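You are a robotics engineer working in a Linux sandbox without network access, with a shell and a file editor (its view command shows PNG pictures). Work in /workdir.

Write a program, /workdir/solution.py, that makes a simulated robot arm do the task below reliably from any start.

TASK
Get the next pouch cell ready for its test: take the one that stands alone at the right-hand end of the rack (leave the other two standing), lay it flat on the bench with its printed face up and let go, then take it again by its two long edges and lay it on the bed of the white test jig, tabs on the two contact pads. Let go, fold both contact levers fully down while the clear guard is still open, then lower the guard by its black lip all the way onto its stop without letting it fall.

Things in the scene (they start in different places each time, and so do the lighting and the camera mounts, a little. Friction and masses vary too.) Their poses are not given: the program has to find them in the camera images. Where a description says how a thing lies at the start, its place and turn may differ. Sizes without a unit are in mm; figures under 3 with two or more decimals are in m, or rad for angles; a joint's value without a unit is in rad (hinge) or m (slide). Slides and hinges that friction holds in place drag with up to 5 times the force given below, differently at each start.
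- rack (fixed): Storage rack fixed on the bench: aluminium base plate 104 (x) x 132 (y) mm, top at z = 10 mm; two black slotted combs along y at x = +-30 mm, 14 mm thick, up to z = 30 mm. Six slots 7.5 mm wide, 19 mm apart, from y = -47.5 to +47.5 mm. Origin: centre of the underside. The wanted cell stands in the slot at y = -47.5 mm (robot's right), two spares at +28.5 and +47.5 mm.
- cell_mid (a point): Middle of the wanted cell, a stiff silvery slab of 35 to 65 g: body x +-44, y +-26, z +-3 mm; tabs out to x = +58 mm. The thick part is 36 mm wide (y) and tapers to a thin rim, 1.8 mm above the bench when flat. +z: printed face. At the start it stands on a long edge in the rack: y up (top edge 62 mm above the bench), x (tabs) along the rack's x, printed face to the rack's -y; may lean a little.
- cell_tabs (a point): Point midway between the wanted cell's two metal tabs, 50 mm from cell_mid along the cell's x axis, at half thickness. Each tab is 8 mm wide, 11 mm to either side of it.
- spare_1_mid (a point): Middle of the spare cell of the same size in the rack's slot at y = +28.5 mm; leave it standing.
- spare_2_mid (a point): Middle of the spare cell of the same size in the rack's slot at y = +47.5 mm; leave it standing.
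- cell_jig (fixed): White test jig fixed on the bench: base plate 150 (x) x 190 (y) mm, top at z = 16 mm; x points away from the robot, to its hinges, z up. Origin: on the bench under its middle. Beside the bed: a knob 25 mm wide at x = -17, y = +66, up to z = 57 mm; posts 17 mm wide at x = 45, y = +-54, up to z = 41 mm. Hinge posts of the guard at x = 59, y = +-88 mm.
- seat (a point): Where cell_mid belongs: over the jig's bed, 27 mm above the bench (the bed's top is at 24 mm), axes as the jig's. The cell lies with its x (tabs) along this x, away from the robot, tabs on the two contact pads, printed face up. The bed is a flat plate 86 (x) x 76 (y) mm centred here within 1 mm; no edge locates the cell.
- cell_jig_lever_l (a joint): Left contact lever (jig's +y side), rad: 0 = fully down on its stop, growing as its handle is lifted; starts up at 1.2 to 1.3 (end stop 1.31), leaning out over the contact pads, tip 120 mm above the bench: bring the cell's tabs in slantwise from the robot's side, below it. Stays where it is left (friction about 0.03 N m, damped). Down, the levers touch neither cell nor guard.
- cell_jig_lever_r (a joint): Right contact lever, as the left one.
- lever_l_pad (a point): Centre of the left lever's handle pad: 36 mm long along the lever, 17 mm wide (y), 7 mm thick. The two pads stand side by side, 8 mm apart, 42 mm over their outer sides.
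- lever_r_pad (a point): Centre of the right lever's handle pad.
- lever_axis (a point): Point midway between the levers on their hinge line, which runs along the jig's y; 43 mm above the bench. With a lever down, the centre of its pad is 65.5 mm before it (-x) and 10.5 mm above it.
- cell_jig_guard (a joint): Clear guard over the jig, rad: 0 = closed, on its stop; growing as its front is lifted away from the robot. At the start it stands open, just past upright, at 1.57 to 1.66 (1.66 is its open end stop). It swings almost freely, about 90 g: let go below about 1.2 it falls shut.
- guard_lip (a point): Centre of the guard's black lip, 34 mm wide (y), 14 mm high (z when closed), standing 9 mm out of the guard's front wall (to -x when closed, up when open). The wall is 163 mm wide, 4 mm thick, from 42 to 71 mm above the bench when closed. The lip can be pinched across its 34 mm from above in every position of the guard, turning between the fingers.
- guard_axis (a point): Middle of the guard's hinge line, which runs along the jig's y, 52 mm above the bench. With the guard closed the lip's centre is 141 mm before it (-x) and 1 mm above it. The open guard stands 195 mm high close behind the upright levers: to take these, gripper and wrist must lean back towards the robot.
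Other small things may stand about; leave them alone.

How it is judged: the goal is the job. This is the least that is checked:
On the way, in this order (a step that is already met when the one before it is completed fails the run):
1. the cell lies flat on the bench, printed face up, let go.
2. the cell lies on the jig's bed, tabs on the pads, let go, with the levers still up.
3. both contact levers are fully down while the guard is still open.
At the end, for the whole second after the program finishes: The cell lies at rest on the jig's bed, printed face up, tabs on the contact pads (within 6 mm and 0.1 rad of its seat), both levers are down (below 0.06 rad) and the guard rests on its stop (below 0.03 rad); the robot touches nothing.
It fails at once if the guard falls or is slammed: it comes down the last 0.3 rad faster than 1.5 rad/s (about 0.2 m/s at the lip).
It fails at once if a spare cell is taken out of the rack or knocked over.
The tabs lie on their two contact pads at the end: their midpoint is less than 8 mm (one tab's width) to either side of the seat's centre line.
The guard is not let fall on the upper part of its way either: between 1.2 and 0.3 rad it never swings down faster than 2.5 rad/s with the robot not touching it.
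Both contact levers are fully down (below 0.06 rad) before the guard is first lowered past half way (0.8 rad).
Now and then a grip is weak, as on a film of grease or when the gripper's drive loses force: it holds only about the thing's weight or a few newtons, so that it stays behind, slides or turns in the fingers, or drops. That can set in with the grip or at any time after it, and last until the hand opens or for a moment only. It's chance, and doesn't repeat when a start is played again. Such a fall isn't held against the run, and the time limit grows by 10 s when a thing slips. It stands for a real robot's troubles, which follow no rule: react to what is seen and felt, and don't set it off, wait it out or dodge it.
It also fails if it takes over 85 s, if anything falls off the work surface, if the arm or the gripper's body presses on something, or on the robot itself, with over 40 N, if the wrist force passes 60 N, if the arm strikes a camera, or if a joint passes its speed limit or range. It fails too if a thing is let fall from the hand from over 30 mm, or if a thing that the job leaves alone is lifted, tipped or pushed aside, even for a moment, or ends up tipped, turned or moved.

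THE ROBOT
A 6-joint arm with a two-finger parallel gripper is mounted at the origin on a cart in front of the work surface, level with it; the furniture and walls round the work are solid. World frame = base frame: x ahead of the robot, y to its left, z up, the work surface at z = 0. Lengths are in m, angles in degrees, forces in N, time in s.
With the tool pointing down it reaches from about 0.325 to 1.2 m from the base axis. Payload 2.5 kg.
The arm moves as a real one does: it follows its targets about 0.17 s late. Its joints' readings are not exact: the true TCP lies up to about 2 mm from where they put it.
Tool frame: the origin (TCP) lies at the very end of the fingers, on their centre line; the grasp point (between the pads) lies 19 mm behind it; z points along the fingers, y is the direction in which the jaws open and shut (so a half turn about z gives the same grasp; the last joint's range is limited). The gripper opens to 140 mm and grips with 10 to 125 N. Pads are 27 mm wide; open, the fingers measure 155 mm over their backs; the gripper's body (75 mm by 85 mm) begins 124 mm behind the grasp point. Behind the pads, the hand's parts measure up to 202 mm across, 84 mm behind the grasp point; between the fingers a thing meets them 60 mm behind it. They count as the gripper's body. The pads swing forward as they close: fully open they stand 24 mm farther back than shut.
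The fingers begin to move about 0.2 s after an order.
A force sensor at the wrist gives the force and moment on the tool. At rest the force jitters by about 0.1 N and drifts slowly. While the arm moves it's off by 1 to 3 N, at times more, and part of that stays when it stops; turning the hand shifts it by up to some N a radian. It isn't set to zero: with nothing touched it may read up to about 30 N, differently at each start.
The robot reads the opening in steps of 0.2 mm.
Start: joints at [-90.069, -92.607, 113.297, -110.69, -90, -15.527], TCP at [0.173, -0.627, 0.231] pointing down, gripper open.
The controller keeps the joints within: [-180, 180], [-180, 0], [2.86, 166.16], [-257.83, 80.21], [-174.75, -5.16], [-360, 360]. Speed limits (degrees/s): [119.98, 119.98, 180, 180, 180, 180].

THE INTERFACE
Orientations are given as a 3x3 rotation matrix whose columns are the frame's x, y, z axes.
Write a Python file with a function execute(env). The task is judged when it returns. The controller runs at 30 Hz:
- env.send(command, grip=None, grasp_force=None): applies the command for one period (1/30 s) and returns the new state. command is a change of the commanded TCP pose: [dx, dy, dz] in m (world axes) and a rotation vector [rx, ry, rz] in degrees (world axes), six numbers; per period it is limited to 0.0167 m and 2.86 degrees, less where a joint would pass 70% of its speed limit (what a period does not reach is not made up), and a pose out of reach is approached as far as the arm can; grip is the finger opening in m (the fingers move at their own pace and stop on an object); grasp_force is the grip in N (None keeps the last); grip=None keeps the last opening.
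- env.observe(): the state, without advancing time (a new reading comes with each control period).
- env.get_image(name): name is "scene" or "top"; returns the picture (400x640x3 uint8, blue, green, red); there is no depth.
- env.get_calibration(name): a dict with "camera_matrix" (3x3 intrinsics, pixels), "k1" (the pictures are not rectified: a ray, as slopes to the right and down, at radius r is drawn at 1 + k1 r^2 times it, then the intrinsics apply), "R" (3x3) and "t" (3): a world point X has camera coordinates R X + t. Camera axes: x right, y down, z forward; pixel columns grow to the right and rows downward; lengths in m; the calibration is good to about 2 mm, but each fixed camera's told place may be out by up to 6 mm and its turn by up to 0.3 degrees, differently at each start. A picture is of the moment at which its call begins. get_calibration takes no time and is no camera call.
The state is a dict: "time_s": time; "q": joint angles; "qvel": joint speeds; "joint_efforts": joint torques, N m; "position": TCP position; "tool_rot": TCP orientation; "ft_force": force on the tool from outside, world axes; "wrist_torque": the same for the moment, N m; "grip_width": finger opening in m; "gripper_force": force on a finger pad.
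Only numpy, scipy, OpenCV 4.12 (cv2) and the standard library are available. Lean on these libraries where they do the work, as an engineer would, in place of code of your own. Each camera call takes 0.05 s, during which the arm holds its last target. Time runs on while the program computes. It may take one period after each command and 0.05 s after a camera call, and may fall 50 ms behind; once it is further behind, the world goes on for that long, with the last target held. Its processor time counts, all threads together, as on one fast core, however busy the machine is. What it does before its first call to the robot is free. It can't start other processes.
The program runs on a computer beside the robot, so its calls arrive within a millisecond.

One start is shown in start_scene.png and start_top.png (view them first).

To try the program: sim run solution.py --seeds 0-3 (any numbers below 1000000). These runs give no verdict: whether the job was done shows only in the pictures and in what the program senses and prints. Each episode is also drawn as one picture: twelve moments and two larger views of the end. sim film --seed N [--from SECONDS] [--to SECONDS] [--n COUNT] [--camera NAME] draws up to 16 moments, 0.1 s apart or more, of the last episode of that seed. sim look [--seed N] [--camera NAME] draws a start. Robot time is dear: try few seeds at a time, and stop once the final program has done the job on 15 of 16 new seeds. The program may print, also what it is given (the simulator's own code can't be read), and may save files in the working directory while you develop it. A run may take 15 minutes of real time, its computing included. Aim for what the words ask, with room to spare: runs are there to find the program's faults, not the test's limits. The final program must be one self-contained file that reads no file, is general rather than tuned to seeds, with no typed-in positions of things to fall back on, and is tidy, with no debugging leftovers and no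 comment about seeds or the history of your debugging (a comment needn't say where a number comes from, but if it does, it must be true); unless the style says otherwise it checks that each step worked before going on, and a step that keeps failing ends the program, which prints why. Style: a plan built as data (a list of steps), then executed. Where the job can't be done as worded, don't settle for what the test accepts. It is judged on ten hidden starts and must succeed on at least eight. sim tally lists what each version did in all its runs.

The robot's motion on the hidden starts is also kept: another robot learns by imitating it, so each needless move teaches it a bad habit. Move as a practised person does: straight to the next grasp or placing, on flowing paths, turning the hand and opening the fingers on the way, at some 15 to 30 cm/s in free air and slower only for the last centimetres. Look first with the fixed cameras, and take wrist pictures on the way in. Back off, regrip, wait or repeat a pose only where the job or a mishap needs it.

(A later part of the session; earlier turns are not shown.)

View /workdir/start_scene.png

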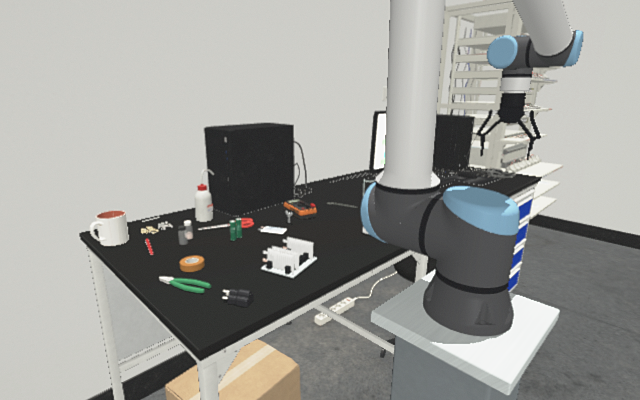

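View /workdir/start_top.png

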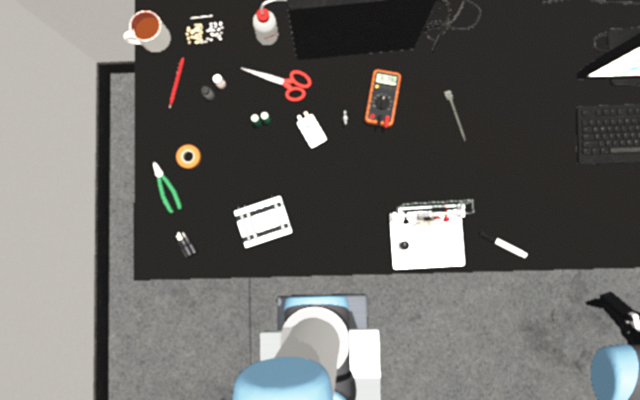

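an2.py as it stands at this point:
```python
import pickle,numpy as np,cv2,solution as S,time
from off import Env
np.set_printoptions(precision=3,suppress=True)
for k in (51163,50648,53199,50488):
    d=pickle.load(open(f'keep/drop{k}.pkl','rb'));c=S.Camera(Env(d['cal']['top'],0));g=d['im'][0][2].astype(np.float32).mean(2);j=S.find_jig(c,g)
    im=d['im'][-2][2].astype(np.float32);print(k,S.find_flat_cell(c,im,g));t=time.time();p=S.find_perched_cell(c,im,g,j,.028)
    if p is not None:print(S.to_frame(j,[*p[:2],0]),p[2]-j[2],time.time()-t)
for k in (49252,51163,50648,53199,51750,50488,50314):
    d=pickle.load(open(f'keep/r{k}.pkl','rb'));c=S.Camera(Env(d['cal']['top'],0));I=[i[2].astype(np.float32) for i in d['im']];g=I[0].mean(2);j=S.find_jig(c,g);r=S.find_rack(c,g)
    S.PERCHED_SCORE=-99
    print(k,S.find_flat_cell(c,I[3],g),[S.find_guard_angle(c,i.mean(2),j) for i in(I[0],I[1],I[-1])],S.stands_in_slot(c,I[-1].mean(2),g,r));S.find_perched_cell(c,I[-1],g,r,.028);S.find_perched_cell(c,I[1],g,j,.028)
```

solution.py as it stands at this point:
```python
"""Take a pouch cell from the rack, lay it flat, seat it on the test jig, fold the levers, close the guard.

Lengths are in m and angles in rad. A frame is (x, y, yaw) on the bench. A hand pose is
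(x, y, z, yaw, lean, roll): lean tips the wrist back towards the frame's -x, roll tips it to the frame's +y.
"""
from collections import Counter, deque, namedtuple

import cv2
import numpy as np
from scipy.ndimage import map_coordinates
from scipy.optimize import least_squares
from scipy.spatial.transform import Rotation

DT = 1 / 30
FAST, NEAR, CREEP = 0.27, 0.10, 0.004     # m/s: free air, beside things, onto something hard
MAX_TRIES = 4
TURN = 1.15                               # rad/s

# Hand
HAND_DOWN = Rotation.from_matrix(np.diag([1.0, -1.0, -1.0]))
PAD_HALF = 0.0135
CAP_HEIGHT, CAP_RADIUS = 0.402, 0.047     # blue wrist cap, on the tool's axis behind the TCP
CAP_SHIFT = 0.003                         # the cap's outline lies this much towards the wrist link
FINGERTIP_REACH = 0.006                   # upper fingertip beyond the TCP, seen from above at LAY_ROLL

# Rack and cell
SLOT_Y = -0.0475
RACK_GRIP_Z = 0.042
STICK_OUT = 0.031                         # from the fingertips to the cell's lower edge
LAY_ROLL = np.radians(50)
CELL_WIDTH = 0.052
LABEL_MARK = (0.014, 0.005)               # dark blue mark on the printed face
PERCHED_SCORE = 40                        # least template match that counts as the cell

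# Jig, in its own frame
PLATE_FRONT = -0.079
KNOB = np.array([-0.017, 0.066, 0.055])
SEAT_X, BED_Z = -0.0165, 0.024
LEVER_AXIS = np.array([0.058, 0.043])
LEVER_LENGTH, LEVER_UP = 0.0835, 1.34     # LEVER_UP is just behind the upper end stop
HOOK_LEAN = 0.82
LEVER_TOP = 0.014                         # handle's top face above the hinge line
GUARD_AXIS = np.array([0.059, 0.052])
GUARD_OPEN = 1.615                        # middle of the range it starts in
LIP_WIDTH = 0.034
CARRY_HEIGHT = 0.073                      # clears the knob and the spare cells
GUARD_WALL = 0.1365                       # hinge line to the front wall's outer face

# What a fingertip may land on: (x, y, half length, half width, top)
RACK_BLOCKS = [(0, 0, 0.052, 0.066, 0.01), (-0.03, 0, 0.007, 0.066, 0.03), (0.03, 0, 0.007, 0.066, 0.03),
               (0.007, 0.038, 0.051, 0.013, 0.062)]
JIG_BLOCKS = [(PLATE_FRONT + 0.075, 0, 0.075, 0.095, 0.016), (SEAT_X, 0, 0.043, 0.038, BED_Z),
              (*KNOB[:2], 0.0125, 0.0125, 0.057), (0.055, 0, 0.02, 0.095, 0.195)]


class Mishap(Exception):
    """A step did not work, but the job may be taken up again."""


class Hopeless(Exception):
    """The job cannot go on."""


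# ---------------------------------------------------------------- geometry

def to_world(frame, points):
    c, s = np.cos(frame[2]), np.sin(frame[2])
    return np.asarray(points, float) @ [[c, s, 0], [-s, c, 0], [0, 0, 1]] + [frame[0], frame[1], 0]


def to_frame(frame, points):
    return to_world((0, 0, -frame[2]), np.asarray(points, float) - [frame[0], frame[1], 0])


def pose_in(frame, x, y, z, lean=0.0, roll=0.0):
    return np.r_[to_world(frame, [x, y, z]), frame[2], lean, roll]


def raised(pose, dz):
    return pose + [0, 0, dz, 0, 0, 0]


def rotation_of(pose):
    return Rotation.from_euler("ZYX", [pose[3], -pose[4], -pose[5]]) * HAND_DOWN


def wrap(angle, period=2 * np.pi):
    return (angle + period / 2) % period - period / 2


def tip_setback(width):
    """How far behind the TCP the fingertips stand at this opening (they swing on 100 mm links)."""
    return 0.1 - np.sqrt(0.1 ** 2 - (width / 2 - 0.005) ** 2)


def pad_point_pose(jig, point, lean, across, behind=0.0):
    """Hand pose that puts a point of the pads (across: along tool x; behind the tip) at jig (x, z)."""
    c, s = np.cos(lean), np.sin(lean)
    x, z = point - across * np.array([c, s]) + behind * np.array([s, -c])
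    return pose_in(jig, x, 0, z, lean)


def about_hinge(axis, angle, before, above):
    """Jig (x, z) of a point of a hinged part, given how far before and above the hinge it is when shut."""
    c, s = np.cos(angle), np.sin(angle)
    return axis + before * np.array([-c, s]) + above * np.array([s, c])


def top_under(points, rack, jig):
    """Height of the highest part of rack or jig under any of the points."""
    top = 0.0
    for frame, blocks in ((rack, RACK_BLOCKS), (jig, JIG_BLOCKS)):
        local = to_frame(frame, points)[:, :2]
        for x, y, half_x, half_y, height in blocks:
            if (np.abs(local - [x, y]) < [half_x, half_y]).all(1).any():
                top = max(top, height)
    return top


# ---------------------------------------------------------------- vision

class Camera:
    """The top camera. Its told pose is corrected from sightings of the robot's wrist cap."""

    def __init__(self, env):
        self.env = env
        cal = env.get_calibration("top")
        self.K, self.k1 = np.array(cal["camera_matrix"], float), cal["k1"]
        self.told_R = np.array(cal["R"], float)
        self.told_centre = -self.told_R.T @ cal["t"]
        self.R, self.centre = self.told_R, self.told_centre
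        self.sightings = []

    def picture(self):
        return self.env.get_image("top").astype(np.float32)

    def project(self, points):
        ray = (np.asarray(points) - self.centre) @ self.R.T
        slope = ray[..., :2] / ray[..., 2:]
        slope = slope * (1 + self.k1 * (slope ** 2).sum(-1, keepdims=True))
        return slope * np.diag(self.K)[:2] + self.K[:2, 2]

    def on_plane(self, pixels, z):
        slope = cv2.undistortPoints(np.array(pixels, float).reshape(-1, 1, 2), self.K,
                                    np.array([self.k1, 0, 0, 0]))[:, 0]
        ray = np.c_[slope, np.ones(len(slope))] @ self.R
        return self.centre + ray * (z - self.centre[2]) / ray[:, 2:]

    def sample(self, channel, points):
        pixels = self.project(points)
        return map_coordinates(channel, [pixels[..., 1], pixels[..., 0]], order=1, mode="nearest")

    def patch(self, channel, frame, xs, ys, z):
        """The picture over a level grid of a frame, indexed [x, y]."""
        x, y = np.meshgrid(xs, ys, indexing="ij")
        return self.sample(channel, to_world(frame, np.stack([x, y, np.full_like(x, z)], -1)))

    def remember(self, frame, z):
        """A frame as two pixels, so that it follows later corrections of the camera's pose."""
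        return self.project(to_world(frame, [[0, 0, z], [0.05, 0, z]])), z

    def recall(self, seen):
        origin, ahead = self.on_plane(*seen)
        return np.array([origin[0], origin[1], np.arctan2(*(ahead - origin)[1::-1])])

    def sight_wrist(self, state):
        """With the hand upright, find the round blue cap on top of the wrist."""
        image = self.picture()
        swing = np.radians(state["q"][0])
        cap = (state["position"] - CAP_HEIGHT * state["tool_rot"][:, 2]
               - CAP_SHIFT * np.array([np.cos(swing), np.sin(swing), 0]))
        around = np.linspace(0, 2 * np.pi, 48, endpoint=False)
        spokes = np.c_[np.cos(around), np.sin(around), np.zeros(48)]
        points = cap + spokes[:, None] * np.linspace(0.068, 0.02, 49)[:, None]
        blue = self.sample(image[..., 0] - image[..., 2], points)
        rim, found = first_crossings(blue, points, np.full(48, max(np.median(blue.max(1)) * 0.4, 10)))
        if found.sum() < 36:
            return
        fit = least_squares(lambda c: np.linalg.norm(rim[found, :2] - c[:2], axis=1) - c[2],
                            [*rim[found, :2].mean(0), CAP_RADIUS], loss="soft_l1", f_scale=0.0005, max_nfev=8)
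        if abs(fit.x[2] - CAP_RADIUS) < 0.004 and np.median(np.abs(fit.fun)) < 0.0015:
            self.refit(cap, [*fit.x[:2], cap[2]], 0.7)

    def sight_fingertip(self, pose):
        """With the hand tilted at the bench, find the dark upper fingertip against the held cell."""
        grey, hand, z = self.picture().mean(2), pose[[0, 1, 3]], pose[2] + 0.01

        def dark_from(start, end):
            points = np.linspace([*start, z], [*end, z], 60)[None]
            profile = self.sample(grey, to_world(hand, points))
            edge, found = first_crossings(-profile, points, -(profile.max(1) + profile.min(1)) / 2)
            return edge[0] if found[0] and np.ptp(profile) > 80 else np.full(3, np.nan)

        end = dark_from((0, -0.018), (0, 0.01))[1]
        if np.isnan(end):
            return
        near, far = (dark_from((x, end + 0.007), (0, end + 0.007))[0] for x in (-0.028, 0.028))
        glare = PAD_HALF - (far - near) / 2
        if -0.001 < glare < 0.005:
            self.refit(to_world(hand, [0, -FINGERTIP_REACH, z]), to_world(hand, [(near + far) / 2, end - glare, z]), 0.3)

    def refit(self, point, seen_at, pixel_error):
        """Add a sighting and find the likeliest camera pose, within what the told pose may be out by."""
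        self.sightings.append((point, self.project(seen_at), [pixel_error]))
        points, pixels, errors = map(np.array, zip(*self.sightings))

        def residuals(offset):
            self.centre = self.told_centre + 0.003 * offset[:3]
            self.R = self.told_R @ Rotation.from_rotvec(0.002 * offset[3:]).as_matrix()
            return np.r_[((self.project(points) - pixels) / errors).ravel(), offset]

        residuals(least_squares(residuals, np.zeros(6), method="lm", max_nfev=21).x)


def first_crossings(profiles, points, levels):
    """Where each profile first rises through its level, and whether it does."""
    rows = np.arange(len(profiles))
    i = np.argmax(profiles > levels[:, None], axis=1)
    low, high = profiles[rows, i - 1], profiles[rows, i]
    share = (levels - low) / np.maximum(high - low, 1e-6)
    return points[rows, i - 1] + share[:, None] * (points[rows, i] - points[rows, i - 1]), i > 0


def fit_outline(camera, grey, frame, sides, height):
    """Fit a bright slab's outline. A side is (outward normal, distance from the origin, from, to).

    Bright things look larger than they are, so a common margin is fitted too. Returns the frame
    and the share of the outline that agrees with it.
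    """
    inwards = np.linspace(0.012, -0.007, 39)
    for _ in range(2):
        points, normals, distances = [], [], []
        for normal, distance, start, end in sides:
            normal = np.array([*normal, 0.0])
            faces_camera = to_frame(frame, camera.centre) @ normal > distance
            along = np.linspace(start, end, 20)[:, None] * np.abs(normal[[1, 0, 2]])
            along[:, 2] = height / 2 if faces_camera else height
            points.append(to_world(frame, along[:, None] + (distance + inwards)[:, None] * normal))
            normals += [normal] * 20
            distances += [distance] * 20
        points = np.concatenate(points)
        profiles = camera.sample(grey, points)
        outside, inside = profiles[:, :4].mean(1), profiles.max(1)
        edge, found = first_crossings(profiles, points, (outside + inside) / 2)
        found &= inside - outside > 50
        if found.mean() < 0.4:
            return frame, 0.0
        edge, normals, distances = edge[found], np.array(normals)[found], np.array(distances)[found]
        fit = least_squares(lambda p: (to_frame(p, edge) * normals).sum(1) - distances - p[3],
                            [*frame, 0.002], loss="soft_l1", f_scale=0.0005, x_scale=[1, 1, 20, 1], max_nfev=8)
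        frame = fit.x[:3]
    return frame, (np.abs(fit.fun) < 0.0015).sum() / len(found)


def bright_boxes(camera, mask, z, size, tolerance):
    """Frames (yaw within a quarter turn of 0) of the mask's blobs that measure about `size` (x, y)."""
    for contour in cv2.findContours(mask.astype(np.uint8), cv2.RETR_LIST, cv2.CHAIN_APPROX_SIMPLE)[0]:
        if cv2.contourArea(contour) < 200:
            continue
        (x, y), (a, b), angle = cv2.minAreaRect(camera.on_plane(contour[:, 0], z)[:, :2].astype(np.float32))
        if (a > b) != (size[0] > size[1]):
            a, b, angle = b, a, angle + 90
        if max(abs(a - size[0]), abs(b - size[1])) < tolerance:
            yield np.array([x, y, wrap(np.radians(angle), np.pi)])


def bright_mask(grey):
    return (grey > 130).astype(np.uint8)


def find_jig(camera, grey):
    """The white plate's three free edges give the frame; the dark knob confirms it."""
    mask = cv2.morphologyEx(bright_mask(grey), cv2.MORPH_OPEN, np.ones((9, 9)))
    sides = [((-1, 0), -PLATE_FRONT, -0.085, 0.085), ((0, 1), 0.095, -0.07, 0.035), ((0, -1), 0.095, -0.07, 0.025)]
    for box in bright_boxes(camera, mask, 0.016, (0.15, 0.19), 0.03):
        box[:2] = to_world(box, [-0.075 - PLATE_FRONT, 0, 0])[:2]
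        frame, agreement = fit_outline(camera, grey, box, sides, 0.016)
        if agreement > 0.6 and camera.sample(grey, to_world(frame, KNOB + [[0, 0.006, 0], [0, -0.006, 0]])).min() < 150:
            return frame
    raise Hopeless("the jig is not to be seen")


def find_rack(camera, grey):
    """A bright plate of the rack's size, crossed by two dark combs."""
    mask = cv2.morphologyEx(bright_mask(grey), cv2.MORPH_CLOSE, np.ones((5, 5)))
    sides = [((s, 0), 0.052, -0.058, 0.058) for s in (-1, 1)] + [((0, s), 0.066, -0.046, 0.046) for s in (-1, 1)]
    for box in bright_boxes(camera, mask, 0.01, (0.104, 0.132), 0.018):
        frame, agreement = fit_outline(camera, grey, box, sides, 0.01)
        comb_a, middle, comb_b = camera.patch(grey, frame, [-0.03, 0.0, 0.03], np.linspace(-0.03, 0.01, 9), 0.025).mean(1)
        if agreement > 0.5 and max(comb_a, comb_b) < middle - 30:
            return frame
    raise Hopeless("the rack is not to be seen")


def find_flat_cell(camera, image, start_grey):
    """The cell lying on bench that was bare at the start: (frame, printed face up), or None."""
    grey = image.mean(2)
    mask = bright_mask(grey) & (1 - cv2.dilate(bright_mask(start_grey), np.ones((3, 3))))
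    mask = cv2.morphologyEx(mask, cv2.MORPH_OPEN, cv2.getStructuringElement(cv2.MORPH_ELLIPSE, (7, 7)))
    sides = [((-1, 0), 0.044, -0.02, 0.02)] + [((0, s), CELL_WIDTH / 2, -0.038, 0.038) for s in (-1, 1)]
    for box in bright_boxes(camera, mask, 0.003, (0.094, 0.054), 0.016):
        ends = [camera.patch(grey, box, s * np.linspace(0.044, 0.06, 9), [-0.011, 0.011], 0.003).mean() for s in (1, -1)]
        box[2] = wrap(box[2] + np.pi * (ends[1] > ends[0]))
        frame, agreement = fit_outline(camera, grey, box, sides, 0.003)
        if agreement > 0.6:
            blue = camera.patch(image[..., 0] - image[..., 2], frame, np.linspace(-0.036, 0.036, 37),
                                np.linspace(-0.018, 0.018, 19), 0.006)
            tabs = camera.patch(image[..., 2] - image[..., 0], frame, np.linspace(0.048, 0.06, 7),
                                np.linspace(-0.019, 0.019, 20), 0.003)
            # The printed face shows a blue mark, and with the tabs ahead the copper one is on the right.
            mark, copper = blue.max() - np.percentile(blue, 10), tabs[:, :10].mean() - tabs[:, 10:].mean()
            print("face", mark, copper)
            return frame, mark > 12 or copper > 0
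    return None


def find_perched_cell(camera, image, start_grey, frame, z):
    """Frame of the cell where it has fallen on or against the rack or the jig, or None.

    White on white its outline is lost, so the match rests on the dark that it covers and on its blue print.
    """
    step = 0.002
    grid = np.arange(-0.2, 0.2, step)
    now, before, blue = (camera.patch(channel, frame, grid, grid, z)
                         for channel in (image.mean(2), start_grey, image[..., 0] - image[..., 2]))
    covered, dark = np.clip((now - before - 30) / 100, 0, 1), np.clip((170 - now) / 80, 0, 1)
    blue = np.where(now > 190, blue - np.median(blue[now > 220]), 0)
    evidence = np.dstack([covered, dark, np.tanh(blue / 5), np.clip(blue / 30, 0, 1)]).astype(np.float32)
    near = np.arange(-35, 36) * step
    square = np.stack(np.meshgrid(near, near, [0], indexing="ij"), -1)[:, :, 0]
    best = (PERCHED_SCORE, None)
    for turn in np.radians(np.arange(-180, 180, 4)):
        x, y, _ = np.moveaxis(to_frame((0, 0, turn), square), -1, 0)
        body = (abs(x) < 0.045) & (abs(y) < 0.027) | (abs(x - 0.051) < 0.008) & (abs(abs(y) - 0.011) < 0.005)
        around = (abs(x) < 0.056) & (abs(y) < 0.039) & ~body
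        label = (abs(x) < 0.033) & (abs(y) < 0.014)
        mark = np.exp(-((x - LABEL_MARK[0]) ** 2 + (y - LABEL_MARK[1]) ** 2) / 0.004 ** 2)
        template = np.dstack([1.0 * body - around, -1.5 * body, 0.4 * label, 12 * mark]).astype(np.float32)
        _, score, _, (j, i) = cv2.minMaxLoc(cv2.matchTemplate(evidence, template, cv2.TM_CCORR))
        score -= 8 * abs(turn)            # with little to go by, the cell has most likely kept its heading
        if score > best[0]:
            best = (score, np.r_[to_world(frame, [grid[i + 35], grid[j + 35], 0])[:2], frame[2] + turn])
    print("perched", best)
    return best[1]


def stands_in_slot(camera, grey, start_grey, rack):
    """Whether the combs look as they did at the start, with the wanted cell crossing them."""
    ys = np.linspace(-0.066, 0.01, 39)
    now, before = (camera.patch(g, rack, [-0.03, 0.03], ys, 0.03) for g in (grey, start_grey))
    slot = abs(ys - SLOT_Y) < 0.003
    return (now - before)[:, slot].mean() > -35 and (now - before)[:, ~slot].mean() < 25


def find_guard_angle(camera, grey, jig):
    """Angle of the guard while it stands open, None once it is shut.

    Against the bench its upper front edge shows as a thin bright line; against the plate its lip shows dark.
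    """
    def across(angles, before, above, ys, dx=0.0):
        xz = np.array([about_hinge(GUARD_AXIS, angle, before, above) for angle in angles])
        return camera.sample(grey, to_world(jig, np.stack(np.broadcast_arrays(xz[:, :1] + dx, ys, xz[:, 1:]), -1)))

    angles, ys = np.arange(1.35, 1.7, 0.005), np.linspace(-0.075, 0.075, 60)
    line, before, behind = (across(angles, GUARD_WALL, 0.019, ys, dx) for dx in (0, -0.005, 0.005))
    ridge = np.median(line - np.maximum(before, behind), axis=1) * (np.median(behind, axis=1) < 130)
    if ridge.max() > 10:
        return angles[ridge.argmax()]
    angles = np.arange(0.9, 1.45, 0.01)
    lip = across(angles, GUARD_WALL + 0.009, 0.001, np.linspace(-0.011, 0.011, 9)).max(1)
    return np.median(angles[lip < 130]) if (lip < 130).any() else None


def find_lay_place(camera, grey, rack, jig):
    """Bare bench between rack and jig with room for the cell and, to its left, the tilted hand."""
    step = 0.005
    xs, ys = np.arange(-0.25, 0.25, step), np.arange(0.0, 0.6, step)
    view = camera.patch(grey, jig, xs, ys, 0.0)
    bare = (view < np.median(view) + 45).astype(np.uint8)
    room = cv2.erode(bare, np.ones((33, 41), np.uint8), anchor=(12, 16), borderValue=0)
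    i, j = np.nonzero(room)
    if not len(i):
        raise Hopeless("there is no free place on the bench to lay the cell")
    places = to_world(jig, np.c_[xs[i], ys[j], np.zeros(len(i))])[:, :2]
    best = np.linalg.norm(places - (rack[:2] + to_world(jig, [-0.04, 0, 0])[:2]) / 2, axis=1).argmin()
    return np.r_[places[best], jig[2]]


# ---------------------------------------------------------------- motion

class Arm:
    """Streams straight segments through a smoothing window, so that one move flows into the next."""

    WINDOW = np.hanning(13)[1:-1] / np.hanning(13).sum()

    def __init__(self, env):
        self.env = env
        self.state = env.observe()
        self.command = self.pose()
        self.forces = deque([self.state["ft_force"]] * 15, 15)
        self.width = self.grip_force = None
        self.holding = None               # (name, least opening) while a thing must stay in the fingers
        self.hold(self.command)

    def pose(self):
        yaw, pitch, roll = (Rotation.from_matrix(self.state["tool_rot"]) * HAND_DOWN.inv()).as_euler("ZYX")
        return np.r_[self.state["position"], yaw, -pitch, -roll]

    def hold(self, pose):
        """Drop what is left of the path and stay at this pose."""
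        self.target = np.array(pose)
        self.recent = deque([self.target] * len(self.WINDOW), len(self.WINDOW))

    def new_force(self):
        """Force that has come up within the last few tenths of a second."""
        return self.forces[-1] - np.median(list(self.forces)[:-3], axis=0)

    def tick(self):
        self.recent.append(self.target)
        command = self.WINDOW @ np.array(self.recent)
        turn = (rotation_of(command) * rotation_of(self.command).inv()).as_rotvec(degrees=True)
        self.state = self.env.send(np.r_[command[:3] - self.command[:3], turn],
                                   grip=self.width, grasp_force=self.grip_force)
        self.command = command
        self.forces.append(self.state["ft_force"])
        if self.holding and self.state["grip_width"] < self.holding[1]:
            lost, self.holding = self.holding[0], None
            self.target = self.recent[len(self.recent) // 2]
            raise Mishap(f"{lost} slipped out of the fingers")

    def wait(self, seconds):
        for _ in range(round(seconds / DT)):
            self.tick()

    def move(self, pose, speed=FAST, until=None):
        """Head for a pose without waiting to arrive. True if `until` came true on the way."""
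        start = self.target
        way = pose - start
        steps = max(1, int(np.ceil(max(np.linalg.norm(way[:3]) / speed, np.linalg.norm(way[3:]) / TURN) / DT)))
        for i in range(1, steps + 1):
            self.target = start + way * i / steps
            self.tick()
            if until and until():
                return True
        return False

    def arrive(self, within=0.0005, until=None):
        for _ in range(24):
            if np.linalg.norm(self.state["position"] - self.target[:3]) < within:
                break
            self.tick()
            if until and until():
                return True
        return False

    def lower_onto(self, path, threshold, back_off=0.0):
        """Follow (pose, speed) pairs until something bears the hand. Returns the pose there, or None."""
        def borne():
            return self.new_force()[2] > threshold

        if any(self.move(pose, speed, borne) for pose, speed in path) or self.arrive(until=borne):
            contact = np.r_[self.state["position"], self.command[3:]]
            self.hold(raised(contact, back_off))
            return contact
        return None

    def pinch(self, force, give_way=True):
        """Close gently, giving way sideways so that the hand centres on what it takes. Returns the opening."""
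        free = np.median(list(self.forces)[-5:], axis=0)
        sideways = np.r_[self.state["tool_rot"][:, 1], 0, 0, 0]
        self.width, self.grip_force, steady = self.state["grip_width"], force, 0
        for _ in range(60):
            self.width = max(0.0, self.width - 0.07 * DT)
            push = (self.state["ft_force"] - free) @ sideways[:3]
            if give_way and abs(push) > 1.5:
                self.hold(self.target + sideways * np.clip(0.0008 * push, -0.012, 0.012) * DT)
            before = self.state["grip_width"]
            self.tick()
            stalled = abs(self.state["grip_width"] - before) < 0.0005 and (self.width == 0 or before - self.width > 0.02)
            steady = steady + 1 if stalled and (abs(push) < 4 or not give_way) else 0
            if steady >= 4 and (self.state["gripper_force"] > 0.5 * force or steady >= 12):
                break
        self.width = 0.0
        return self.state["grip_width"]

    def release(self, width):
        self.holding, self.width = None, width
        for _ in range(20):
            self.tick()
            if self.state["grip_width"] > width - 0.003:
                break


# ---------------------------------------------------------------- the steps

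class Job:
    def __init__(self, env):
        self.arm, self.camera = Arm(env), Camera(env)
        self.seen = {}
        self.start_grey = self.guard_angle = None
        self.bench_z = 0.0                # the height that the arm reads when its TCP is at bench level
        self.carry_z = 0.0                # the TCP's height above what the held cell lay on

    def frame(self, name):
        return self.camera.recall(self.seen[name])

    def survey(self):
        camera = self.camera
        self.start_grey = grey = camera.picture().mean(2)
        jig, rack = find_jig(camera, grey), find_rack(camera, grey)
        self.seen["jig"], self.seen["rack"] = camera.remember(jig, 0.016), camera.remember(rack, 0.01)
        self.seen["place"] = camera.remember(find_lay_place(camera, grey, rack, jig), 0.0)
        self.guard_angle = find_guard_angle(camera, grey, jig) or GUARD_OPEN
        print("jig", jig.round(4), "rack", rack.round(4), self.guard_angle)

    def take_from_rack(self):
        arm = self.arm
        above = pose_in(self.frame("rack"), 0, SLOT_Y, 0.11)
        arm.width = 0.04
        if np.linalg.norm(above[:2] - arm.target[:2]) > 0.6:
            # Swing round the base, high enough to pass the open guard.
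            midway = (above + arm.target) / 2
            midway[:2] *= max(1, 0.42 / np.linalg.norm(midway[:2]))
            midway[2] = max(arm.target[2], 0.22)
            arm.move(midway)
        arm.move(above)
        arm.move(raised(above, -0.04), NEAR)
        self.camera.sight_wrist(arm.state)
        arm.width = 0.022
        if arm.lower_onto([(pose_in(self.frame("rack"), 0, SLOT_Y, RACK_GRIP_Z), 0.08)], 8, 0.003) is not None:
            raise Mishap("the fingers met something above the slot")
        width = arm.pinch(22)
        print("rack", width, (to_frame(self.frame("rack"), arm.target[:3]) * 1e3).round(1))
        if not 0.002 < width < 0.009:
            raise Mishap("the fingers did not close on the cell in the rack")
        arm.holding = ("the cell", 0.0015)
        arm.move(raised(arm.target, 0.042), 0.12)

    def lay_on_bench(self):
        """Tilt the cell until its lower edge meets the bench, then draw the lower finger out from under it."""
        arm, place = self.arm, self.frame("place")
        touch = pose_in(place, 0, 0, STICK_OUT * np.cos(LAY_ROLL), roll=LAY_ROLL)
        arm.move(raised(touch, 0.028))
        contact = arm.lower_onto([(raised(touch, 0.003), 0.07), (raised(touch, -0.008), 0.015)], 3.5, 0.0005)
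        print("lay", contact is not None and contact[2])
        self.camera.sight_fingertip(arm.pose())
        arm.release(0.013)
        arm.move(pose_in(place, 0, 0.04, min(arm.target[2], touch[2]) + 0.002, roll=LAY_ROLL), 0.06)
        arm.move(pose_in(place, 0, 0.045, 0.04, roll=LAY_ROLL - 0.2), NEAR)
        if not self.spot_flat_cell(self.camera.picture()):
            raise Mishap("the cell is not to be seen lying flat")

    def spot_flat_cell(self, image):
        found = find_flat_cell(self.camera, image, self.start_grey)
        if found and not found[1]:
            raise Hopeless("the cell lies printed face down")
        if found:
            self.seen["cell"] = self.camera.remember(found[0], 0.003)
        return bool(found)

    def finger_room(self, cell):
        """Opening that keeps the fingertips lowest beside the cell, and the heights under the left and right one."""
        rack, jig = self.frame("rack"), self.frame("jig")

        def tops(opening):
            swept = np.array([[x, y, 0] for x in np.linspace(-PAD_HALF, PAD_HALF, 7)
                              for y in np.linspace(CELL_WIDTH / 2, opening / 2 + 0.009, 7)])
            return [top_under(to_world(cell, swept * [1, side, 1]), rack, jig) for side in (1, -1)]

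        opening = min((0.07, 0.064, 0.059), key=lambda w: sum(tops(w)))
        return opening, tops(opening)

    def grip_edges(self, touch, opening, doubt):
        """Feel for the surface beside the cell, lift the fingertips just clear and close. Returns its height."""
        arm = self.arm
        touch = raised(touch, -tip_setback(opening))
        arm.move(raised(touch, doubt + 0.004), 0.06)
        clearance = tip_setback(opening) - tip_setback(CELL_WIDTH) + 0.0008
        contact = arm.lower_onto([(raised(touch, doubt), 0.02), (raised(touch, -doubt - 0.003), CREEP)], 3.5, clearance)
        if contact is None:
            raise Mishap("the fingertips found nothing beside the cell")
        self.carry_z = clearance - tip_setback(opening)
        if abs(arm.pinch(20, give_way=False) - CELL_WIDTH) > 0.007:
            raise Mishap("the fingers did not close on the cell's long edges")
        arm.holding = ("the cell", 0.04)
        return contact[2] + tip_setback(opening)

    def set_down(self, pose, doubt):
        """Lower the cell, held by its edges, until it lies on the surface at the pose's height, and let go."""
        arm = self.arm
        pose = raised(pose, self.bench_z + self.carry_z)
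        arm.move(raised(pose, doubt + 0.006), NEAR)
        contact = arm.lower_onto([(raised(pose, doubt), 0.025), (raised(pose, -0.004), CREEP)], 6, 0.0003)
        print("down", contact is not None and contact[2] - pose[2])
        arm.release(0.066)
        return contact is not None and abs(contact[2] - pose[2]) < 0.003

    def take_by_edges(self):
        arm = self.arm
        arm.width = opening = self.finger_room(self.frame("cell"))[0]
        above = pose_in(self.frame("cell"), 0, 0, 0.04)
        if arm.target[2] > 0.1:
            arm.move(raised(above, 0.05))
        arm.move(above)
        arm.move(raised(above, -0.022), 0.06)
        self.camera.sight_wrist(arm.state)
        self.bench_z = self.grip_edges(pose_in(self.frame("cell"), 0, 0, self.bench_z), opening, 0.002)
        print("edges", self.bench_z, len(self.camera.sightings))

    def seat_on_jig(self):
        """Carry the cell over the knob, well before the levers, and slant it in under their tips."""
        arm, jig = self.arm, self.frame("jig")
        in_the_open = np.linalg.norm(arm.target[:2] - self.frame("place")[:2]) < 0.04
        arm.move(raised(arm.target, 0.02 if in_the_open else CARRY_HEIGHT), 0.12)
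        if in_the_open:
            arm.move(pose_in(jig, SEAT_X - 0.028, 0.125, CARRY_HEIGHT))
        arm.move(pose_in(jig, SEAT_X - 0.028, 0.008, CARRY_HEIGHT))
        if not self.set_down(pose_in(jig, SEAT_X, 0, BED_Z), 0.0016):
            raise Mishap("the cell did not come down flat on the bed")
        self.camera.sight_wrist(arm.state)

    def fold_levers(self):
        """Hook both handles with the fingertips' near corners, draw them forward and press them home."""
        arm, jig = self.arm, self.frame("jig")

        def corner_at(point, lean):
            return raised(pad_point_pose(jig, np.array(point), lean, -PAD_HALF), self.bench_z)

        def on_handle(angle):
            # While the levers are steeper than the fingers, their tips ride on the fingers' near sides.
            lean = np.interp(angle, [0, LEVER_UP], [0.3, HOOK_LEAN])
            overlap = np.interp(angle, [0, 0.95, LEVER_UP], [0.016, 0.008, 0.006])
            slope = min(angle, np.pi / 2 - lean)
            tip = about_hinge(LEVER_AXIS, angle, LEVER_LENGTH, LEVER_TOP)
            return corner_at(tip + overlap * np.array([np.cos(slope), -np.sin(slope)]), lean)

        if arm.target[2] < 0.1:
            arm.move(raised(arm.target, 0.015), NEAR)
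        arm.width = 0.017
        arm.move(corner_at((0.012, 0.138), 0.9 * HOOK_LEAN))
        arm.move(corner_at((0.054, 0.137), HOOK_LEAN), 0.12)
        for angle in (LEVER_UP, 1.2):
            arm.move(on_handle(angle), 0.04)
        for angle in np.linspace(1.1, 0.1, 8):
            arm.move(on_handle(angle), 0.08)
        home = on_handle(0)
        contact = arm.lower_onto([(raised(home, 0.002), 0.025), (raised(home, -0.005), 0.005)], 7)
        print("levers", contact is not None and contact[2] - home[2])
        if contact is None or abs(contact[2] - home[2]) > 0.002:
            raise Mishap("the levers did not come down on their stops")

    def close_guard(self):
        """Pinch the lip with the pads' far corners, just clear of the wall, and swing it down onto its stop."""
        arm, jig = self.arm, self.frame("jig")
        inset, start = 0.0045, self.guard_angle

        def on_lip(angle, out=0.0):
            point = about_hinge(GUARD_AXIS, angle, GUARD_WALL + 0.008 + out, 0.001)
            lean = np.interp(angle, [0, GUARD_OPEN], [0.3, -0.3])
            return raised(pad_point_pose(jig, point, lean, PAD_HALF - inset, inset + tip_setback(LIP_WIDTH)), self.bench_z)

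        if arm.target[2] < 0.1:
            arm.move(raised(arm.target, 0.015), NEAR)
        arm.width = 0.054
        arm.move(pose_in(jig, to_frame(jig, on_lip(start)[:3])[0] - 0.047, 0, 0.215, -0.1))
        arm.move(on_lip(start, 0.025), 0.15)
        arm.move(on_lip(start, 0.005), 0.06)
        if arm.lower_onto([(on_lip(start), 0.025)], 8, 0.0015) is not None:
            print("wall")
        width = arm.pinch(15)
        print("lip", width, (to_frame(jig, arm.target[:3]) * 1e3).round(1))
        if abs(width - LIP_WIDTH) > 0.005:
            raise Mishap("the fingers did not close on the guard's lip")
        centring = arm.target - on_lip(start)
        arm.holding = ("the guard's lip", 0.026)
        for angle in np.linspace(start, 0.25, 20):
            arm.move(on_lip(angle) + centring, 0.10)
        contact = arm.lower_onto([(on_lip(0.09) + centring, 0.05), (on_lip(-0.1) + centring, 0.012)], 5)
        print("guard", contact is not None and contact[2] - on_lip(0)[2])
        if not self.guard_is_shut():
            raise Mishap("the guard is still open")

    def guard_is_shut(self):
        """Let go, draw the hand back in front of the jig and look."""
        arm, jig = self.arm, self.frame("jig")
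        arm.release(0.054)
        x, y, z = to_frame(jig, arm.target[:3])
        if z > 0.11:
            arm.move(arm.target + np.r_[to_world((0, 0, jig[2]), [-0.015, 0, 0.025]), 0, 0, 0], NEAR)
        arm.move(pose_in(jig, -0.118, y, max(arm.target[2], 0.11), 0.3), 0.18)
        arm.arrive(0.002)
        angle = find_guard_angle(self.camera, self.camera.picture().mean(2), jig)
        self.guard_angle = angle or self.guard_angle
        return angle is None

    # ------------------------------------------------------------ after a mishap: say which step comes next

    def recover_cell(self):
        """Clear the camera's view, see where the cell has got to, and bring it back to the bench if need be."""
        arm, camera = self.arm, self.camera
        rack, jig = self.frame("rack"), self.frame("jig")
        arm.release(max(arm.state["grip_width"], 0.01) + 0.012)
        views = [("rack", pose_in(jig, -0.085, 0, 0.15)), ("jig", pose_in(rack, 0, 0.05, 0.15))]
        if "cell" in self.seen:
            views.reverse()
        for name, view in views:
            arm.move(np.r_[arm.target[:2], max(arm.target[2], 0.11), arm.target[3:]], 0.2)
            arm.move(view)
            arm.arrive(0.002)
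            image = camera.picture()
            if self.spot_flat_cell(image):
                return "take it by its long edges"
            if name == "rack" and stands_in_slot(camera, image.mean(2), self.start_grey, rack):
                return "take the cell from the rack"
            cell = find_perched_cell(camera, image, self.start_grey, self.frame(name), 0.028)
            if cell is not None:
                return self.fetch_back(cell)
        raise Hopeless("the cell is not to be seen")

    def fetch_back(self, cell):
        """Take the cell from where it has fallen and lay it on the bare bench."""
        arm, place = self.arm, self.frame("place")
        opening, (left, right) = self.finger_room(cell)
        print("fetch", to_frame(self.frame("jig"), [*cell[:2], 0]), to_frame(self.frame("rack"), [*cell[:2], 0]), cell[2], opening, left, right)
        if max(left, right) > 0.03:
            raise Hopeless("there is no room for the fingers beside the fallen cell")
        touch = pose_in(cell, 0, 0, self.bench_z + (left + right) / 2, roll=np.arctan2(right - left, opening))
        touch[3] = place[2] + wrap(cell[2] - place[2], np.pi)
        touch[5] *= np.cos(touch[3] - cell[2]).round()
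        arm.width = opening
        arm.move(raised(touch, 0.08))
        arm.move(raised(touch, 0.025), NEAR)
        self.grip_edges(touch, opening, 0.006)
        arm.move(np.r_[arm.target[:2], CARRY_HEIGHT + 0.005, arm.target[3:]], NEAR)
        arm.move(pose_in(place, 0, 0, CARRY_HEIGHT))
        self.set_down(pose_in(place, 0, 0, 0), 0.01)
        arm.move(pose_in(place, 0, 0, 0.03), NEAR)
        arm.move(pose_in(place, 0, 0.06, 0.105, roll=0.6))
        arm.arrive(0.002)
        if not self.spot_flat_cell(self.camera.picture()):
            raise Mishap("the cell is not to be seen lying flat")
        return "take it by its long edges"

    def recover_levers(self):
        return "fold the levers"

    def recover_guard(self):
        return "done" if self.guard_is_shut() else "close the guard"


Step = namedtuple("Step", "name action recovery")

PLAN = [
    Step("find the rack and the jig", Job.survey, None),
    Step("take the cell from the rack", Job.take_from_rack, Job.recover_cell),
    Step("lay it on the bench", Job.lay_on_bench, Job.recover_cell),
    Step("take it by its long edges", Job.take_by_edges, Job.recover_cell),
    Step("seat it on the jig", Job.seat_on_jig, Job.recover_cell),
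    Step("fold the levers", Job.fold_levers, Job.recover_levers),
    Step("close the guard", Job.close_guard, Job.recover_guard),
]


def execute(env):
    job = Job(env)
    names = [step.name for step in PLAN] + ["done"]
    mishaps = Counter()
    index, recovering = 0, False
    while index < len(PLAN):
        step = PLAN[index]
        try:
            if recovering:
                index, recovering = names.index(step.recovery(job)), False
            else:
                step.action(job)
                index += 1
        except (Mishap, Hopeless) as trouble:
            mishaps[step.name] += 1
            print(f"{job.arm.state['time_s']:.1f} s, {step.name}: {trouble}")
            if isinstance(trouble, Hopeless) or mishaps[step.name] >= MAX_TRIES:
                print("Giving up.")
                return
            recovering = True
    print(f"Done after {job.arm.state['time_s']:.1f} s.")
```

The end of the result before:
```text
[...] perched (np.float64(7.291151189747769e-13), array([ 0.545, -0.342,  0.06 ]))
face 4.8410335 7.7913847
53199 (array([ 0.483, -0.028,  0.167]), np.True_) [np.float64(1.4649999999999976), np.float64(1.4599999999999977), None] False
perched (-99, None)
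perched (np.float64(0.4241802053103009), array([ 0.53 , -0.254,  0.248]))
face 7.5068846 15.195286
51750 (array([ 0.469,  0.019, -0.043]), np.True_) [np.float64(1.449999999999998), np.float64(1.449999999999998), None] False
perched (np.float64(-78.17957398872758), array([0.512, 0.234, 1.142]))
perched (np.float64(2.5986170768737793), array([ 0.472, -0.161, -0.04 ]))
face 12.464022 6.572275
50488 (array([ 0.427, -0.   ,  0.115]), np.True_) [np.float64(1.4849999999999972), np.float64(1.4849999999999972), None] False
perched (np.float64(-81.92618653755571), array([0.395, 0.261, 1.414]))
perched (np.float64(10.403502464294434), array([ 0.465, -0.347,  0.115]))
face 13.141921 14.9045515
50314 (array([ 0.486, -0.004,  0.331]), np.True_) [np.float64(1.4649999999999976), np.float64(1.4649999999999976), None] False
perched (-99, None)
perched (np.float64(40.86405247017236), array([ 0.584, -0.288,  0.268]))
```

```bash
cd /workdir; python3 - <<'E'
s=open('solution.py').read()
def rep(a,b):
    global s
    assert s.count(a)==1,(a,s.count(a)); s=s.replace(a,b)
a=s.index("    angles, ys = np.arange(1.35");b=s.index("def find_lay_place")
s=s[:a]+'''    angles, ys = np.arange(1.35, 1.7, 0.005), np.linspace(-0.075, 0.075, 60)
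    line, before, behind = (across(angles, GUARD_WALL, 0.019, ys, dx) for dx in (0, -0.005, 0.005))
    ridge = np.median(line - np.maximum(before, behind), axis=1) * (np.median(behind, axis=1) < 130)
    lines = angles[find_peaks(ridge, height=10, distance=10)[0]]
    if len(lines) and lines[-1] > 1.53:   # a nearer line may be the guard's rear edge
        return lines[-1]
    angles = np.arange(0.9, 1.45, 0.01)
    dark = across(angles, GUARD_WALL + 0.009, 0.001, np.linspace(-0.011, 0.011, 9)).max(1) < 130
    if dark.any():
        return angles[dark][0] + 0.04
    return lines[-1] if len(lines) else None


'''+s[b:]
rep("from scipy.spatial","from scipy.signal import find_peaks\nfrom scipy.spatial")
a=s.index("        if agreement > 0.6:\n            blue");b=s.index("    return None\n\n\ndef find_perched")
s=s[:a]+'''        beside_tabs = camera.patch(grey, frame, [0.054, 0.066], [-0.025, 0.025], 0.003)
        if agreement > 0.6 and np.median(beside_tabs) < 130:
            # Seen on the printed face with the tabs ahead, the copper tab is the right one.
            red = camera.patch(image[..., 2] - image[..., 0], frame, np.linspace(0.048, 0.06, 7),
                               np.linspace(-0.019, 0.019, 20), 0.003)
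            return frame, red[:, 10:].mean() - red[:, :10].mean() < 2
'''+s[b:]
rep("PERCHED_SCORE = 40 ","PERCHED_SCORE = 80 ")
rep("body = (abs(x) < 0.045) & (abs(y) < 0.027)","body = (abs(x) < 0.046) & (abs(y) < 0.028)")
rep('''    def survey(self):''','''    def travel(self, pose):
        """Head for a pose; between the jig and the rest of the bench, pass in front of the open guard."""
        jig = self.frame("jig")
        gate = pose_in(jig, SEAT_X - 0.028, 0.125, pose[2])
        if (to_frame(jig, self.arm.target[:3])[1] > 0.125) != (to_frame(jig, pose[:3])[1] > 0.125):
            self.arm.move(np.r_[gate[:3], pose[3:]])
        self.arm.move(pose)

    def survey(self):''')
rep('''            arm.move(midway)
        arm.move(above)
''','''            arm.move(midway)
            arm.move(above)
        else:
            self.travel(above)
''')
rep("> 0.6:\n            # Swing","> 0.7:\n            # Swing")
rep("            arm.move(raised(above, 0.05))","            self.travel(raised(above, 0.05))")
rep('''        if in_the_open:
            arm.move(pose_in(jig, SEAT_X - 0.028, 0.125, CARRY_HEIGHT))
        arm.move(pose_in(jig, SEAT_X - 0.028, 0.008''','''        self.travel(pose_in(jig, SEAT_X - 0.028, 0.008''')
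rep("arm.move(view)","self.travel(view)")
rep("arm.move(raised(touch, 0.08))","self.travel(raised(touch, 0.08))")
rep("arm.move(pose_in(place, 0, 0, CARRY_HEIGHT))","self.travel(pose_in(place, 0, 0, CARRY_HEIGHT))")
open('solution.py','w').write(s)
E
python3 an2.py | grep -v ^perch
cat > inj.py <<'E'

# ---- development fault injection: {key: (grip number, delay after the grip)} ----
class _Inj:
    def __init__(s,env,n,delay): s.e=env;s.n=n;s.delay=delay;s.count=0;s.on=False;s.t=None;s.k=-1;s.w=0
    def __getattr__(s,a): return getattr(s.e,a)
    def send(s,c,grip=None,grasp_force=None):
        o=s.e.observe()
        if o['gripper_force']>12 and grip is not None and grip<o['grip_width']-.002 and not s.on:
            s.on=True;s.count+=1
            if s.count==s.n: s.t=o['time_s']+s.delay-.2;s.w=o['grip_width']
        if grip is not None and grip>o['grip_width']+.003: s.on=False
        if s.t is not None and o['time_s']>=s.t: s.t=None;s.k=0
        if 0<=s.k<7: grip=s.w+.007
        st=s.e.send(c,grip=grip,grasp_force=grasp_force)
        if s.k>=0:
            s.k+=1
            if s.k==6: print('INJECT at',st['position'].round(3),round(st['time_s'],1))
            if s.k==10: st=dict(st,grip_width=0.0)
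        return st
_ex0=execute
def execute(env):
    k=int(abs(env.get_calibration('top')['t'][1])*1e5)
    _ex0(_Inj(env,*FAULTS[k]))
E
cat > inj.sh <<'E'
(cat solution.py; echo "FAULTS=$2"; cat inj.py wrap.py) > dev.py; sim run dev.py --seeds $1
E
sh inj.sh 0-3 "{52747:(1,.55),49252:(1,1.0),51163:(2,1.45),50648:(3,1.0)}"
```

```text
51163 None
[-0.016  0.     0.   ] -0.06981317007977318 0.7929859161376953
50648 (array([ 0.36 ,  0.106, -2.901]), np.True_)
[-0.056  0.02   0.   ] -0.34906585039886595 0.7541422843933105
53199 (array([ 0.491, -0.151,  0.17 ]), np.True_)
[-0.04   0.128  0.   ] 0.13962634015954636 0.7390916347503662
50488 None
[-0.044  0.018  0.   ] 0.0698131700797732 0.8646831512451172
49252 (array([0.491, 0.012, 0.044]), np.True_) [np.float64(1.6499999999999937), np.float64(1.6499999999999937), None] False
51163 (array([ 0.454, -0.033,  0.013]), np.True_) [np.float64(1.6149999999999944), np.float64(1.6199999999999943), None] False
50648 (array([ 0.481, -0.024,  0.061]), np.True_) [np.float64(1.589999999999995), np.float64(1.5949999999999949), None] False
53199 (array([ 0.483, -0.028,  0.167]), np.True_) [np.float64(1.6499999999999937), np.float64(1.6499999999999937), None] False
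51750 (array([ 0.469,  0.019, -0.043]), np.True_) [np.float64(1.6299999999999941), np.float64(1.6299999999999941), None] False
50488 (array([ 0.427, -0.   ,  0.115]), np.True_) [np.float64(1.639999999999994), np.float64(1.639999999999994), None] False
50314 (array([ 0.486, -0.004,  0.331]), np.True_) [np.float64(1.6049999999999947), np.float64(1.6049999999999947), None] False
seed 0: ran (33.32 s)
  peaks (forces smoothed over 0.04 s; joint_speed as a share of its limit): {'wrist_N': 31.64, 'joint_speed': 0.46}
  printed:
    jig [ 0.4748 -0.2017  0.1047] rack [ 0.5416  0.2385 -0.3335] 1.5949999999999949
    rack 0.00458 [  0.  -47.3  42. ]
    INJECT at [0.52  0.192 0.055] 5.8
    5.9 s, lay it on the bench: the cell slipped out of the fingers
    rack 0.00458 [ -0.  -47.5  42. ]
    lay 0.02079176104772973
    edges -0.0004749967048848329 4
    down 0.0006850579439144182
    levers 0.000447778541768723
    lip 0.032747 [5.340e+01 1.000e-01 1.936e+02]
    guard 0.05151692597850277
    Done after 32.0 s.
    rec 52747
seed 1: ran (9.82 s)
  peaks (forces smoothed over 0.04 s; joint_speed as a share of its limit): {'wrist_N': 2.5, 'joint_speed': 0.55}
  printed:
    jig [ 0.534  -0.1974  0.0449] rack [ 0.4969  0.2277 -0.0971] 1.6499999999999937
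    rack 0.00458 [  0.  -47.5  42. ]
    INJECT at [0.495 0.136 0.074] 6.2
    6.3 s, lay it on the bench: the cell slipped out of the fingers
    8.5 s, lay it on the bench: the cell lies printed face down
    Giving up.
    rec 49252
seed 2: ran (38.02 s)
  peaks (forces smoothed over 0.04 s; joint_speed as a share of its limit): {'wrist_N': 27.03, 'joint_speed': 0.51}
  printed:
    jig [ 0.4768 -0.3084  0.0129] rack [ 0.4695  0.2457 -0.4695] 1.6149999999999944
    rack 0.00458 [  0.  -47.5  42. ]
    lay 0.0202361581427574
    edges -0.00044762447145710316 3
    INJECT at [ 0.426 -0.22   0.072] 13.2
    13.3 s, seat it on the jig: the cell slipped out of the fingers
    edges -0.0005149082723309266 4
    down 0.0006910588582425548
    levers 0.00039447094796793425
    lip 0.032747 [ 56.2  -0.3 193.5]
    guard 0.00025910212912962083
    Done after 36.7 s.
    rec 51163
seed 3: ran (32.83 s)
  peaks (forces smoothed over 0.04 s; joint_speed as a share of its limit): {'wrist_N': 21.87, 'joint_speed': 0.47}
  printed:
    jig [ 0.5696 -0.2784  0.06  ] rack [ 0.4496  0.2488 -0.2023] 1.589999999999995
    rack 0.005038 [  0.  -46.3  42. ]
    lay 0.0213941465423089
    edges -0.00047676228116216163 3
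    down 0.0006447392542861564
    levers 0.00018864546251656095
    lip 0.032747 [ 52.7   0.5 193.6]
    INJECT at [ 0.585 -0.272  0.188] 22.5
    22.6 s, close the guard: the guard's lip slipped out of the fingers
    lip 0.032747 [ 18.5   0.8 189.4]
    guard 0.004736223345823687
    Done after 31.5 s.
    rec 50648
seed 0 drawn, picture: /workdir/pics/film_26_0.png
seed 1 drawn, picture: /workdir/pics/film_26_1.png
seed 2 drawn, picture: /workdir/pics/film_26_2.png
seed 3 drawn, picture: /workdir/pics/film_26_3.png
4 run
```

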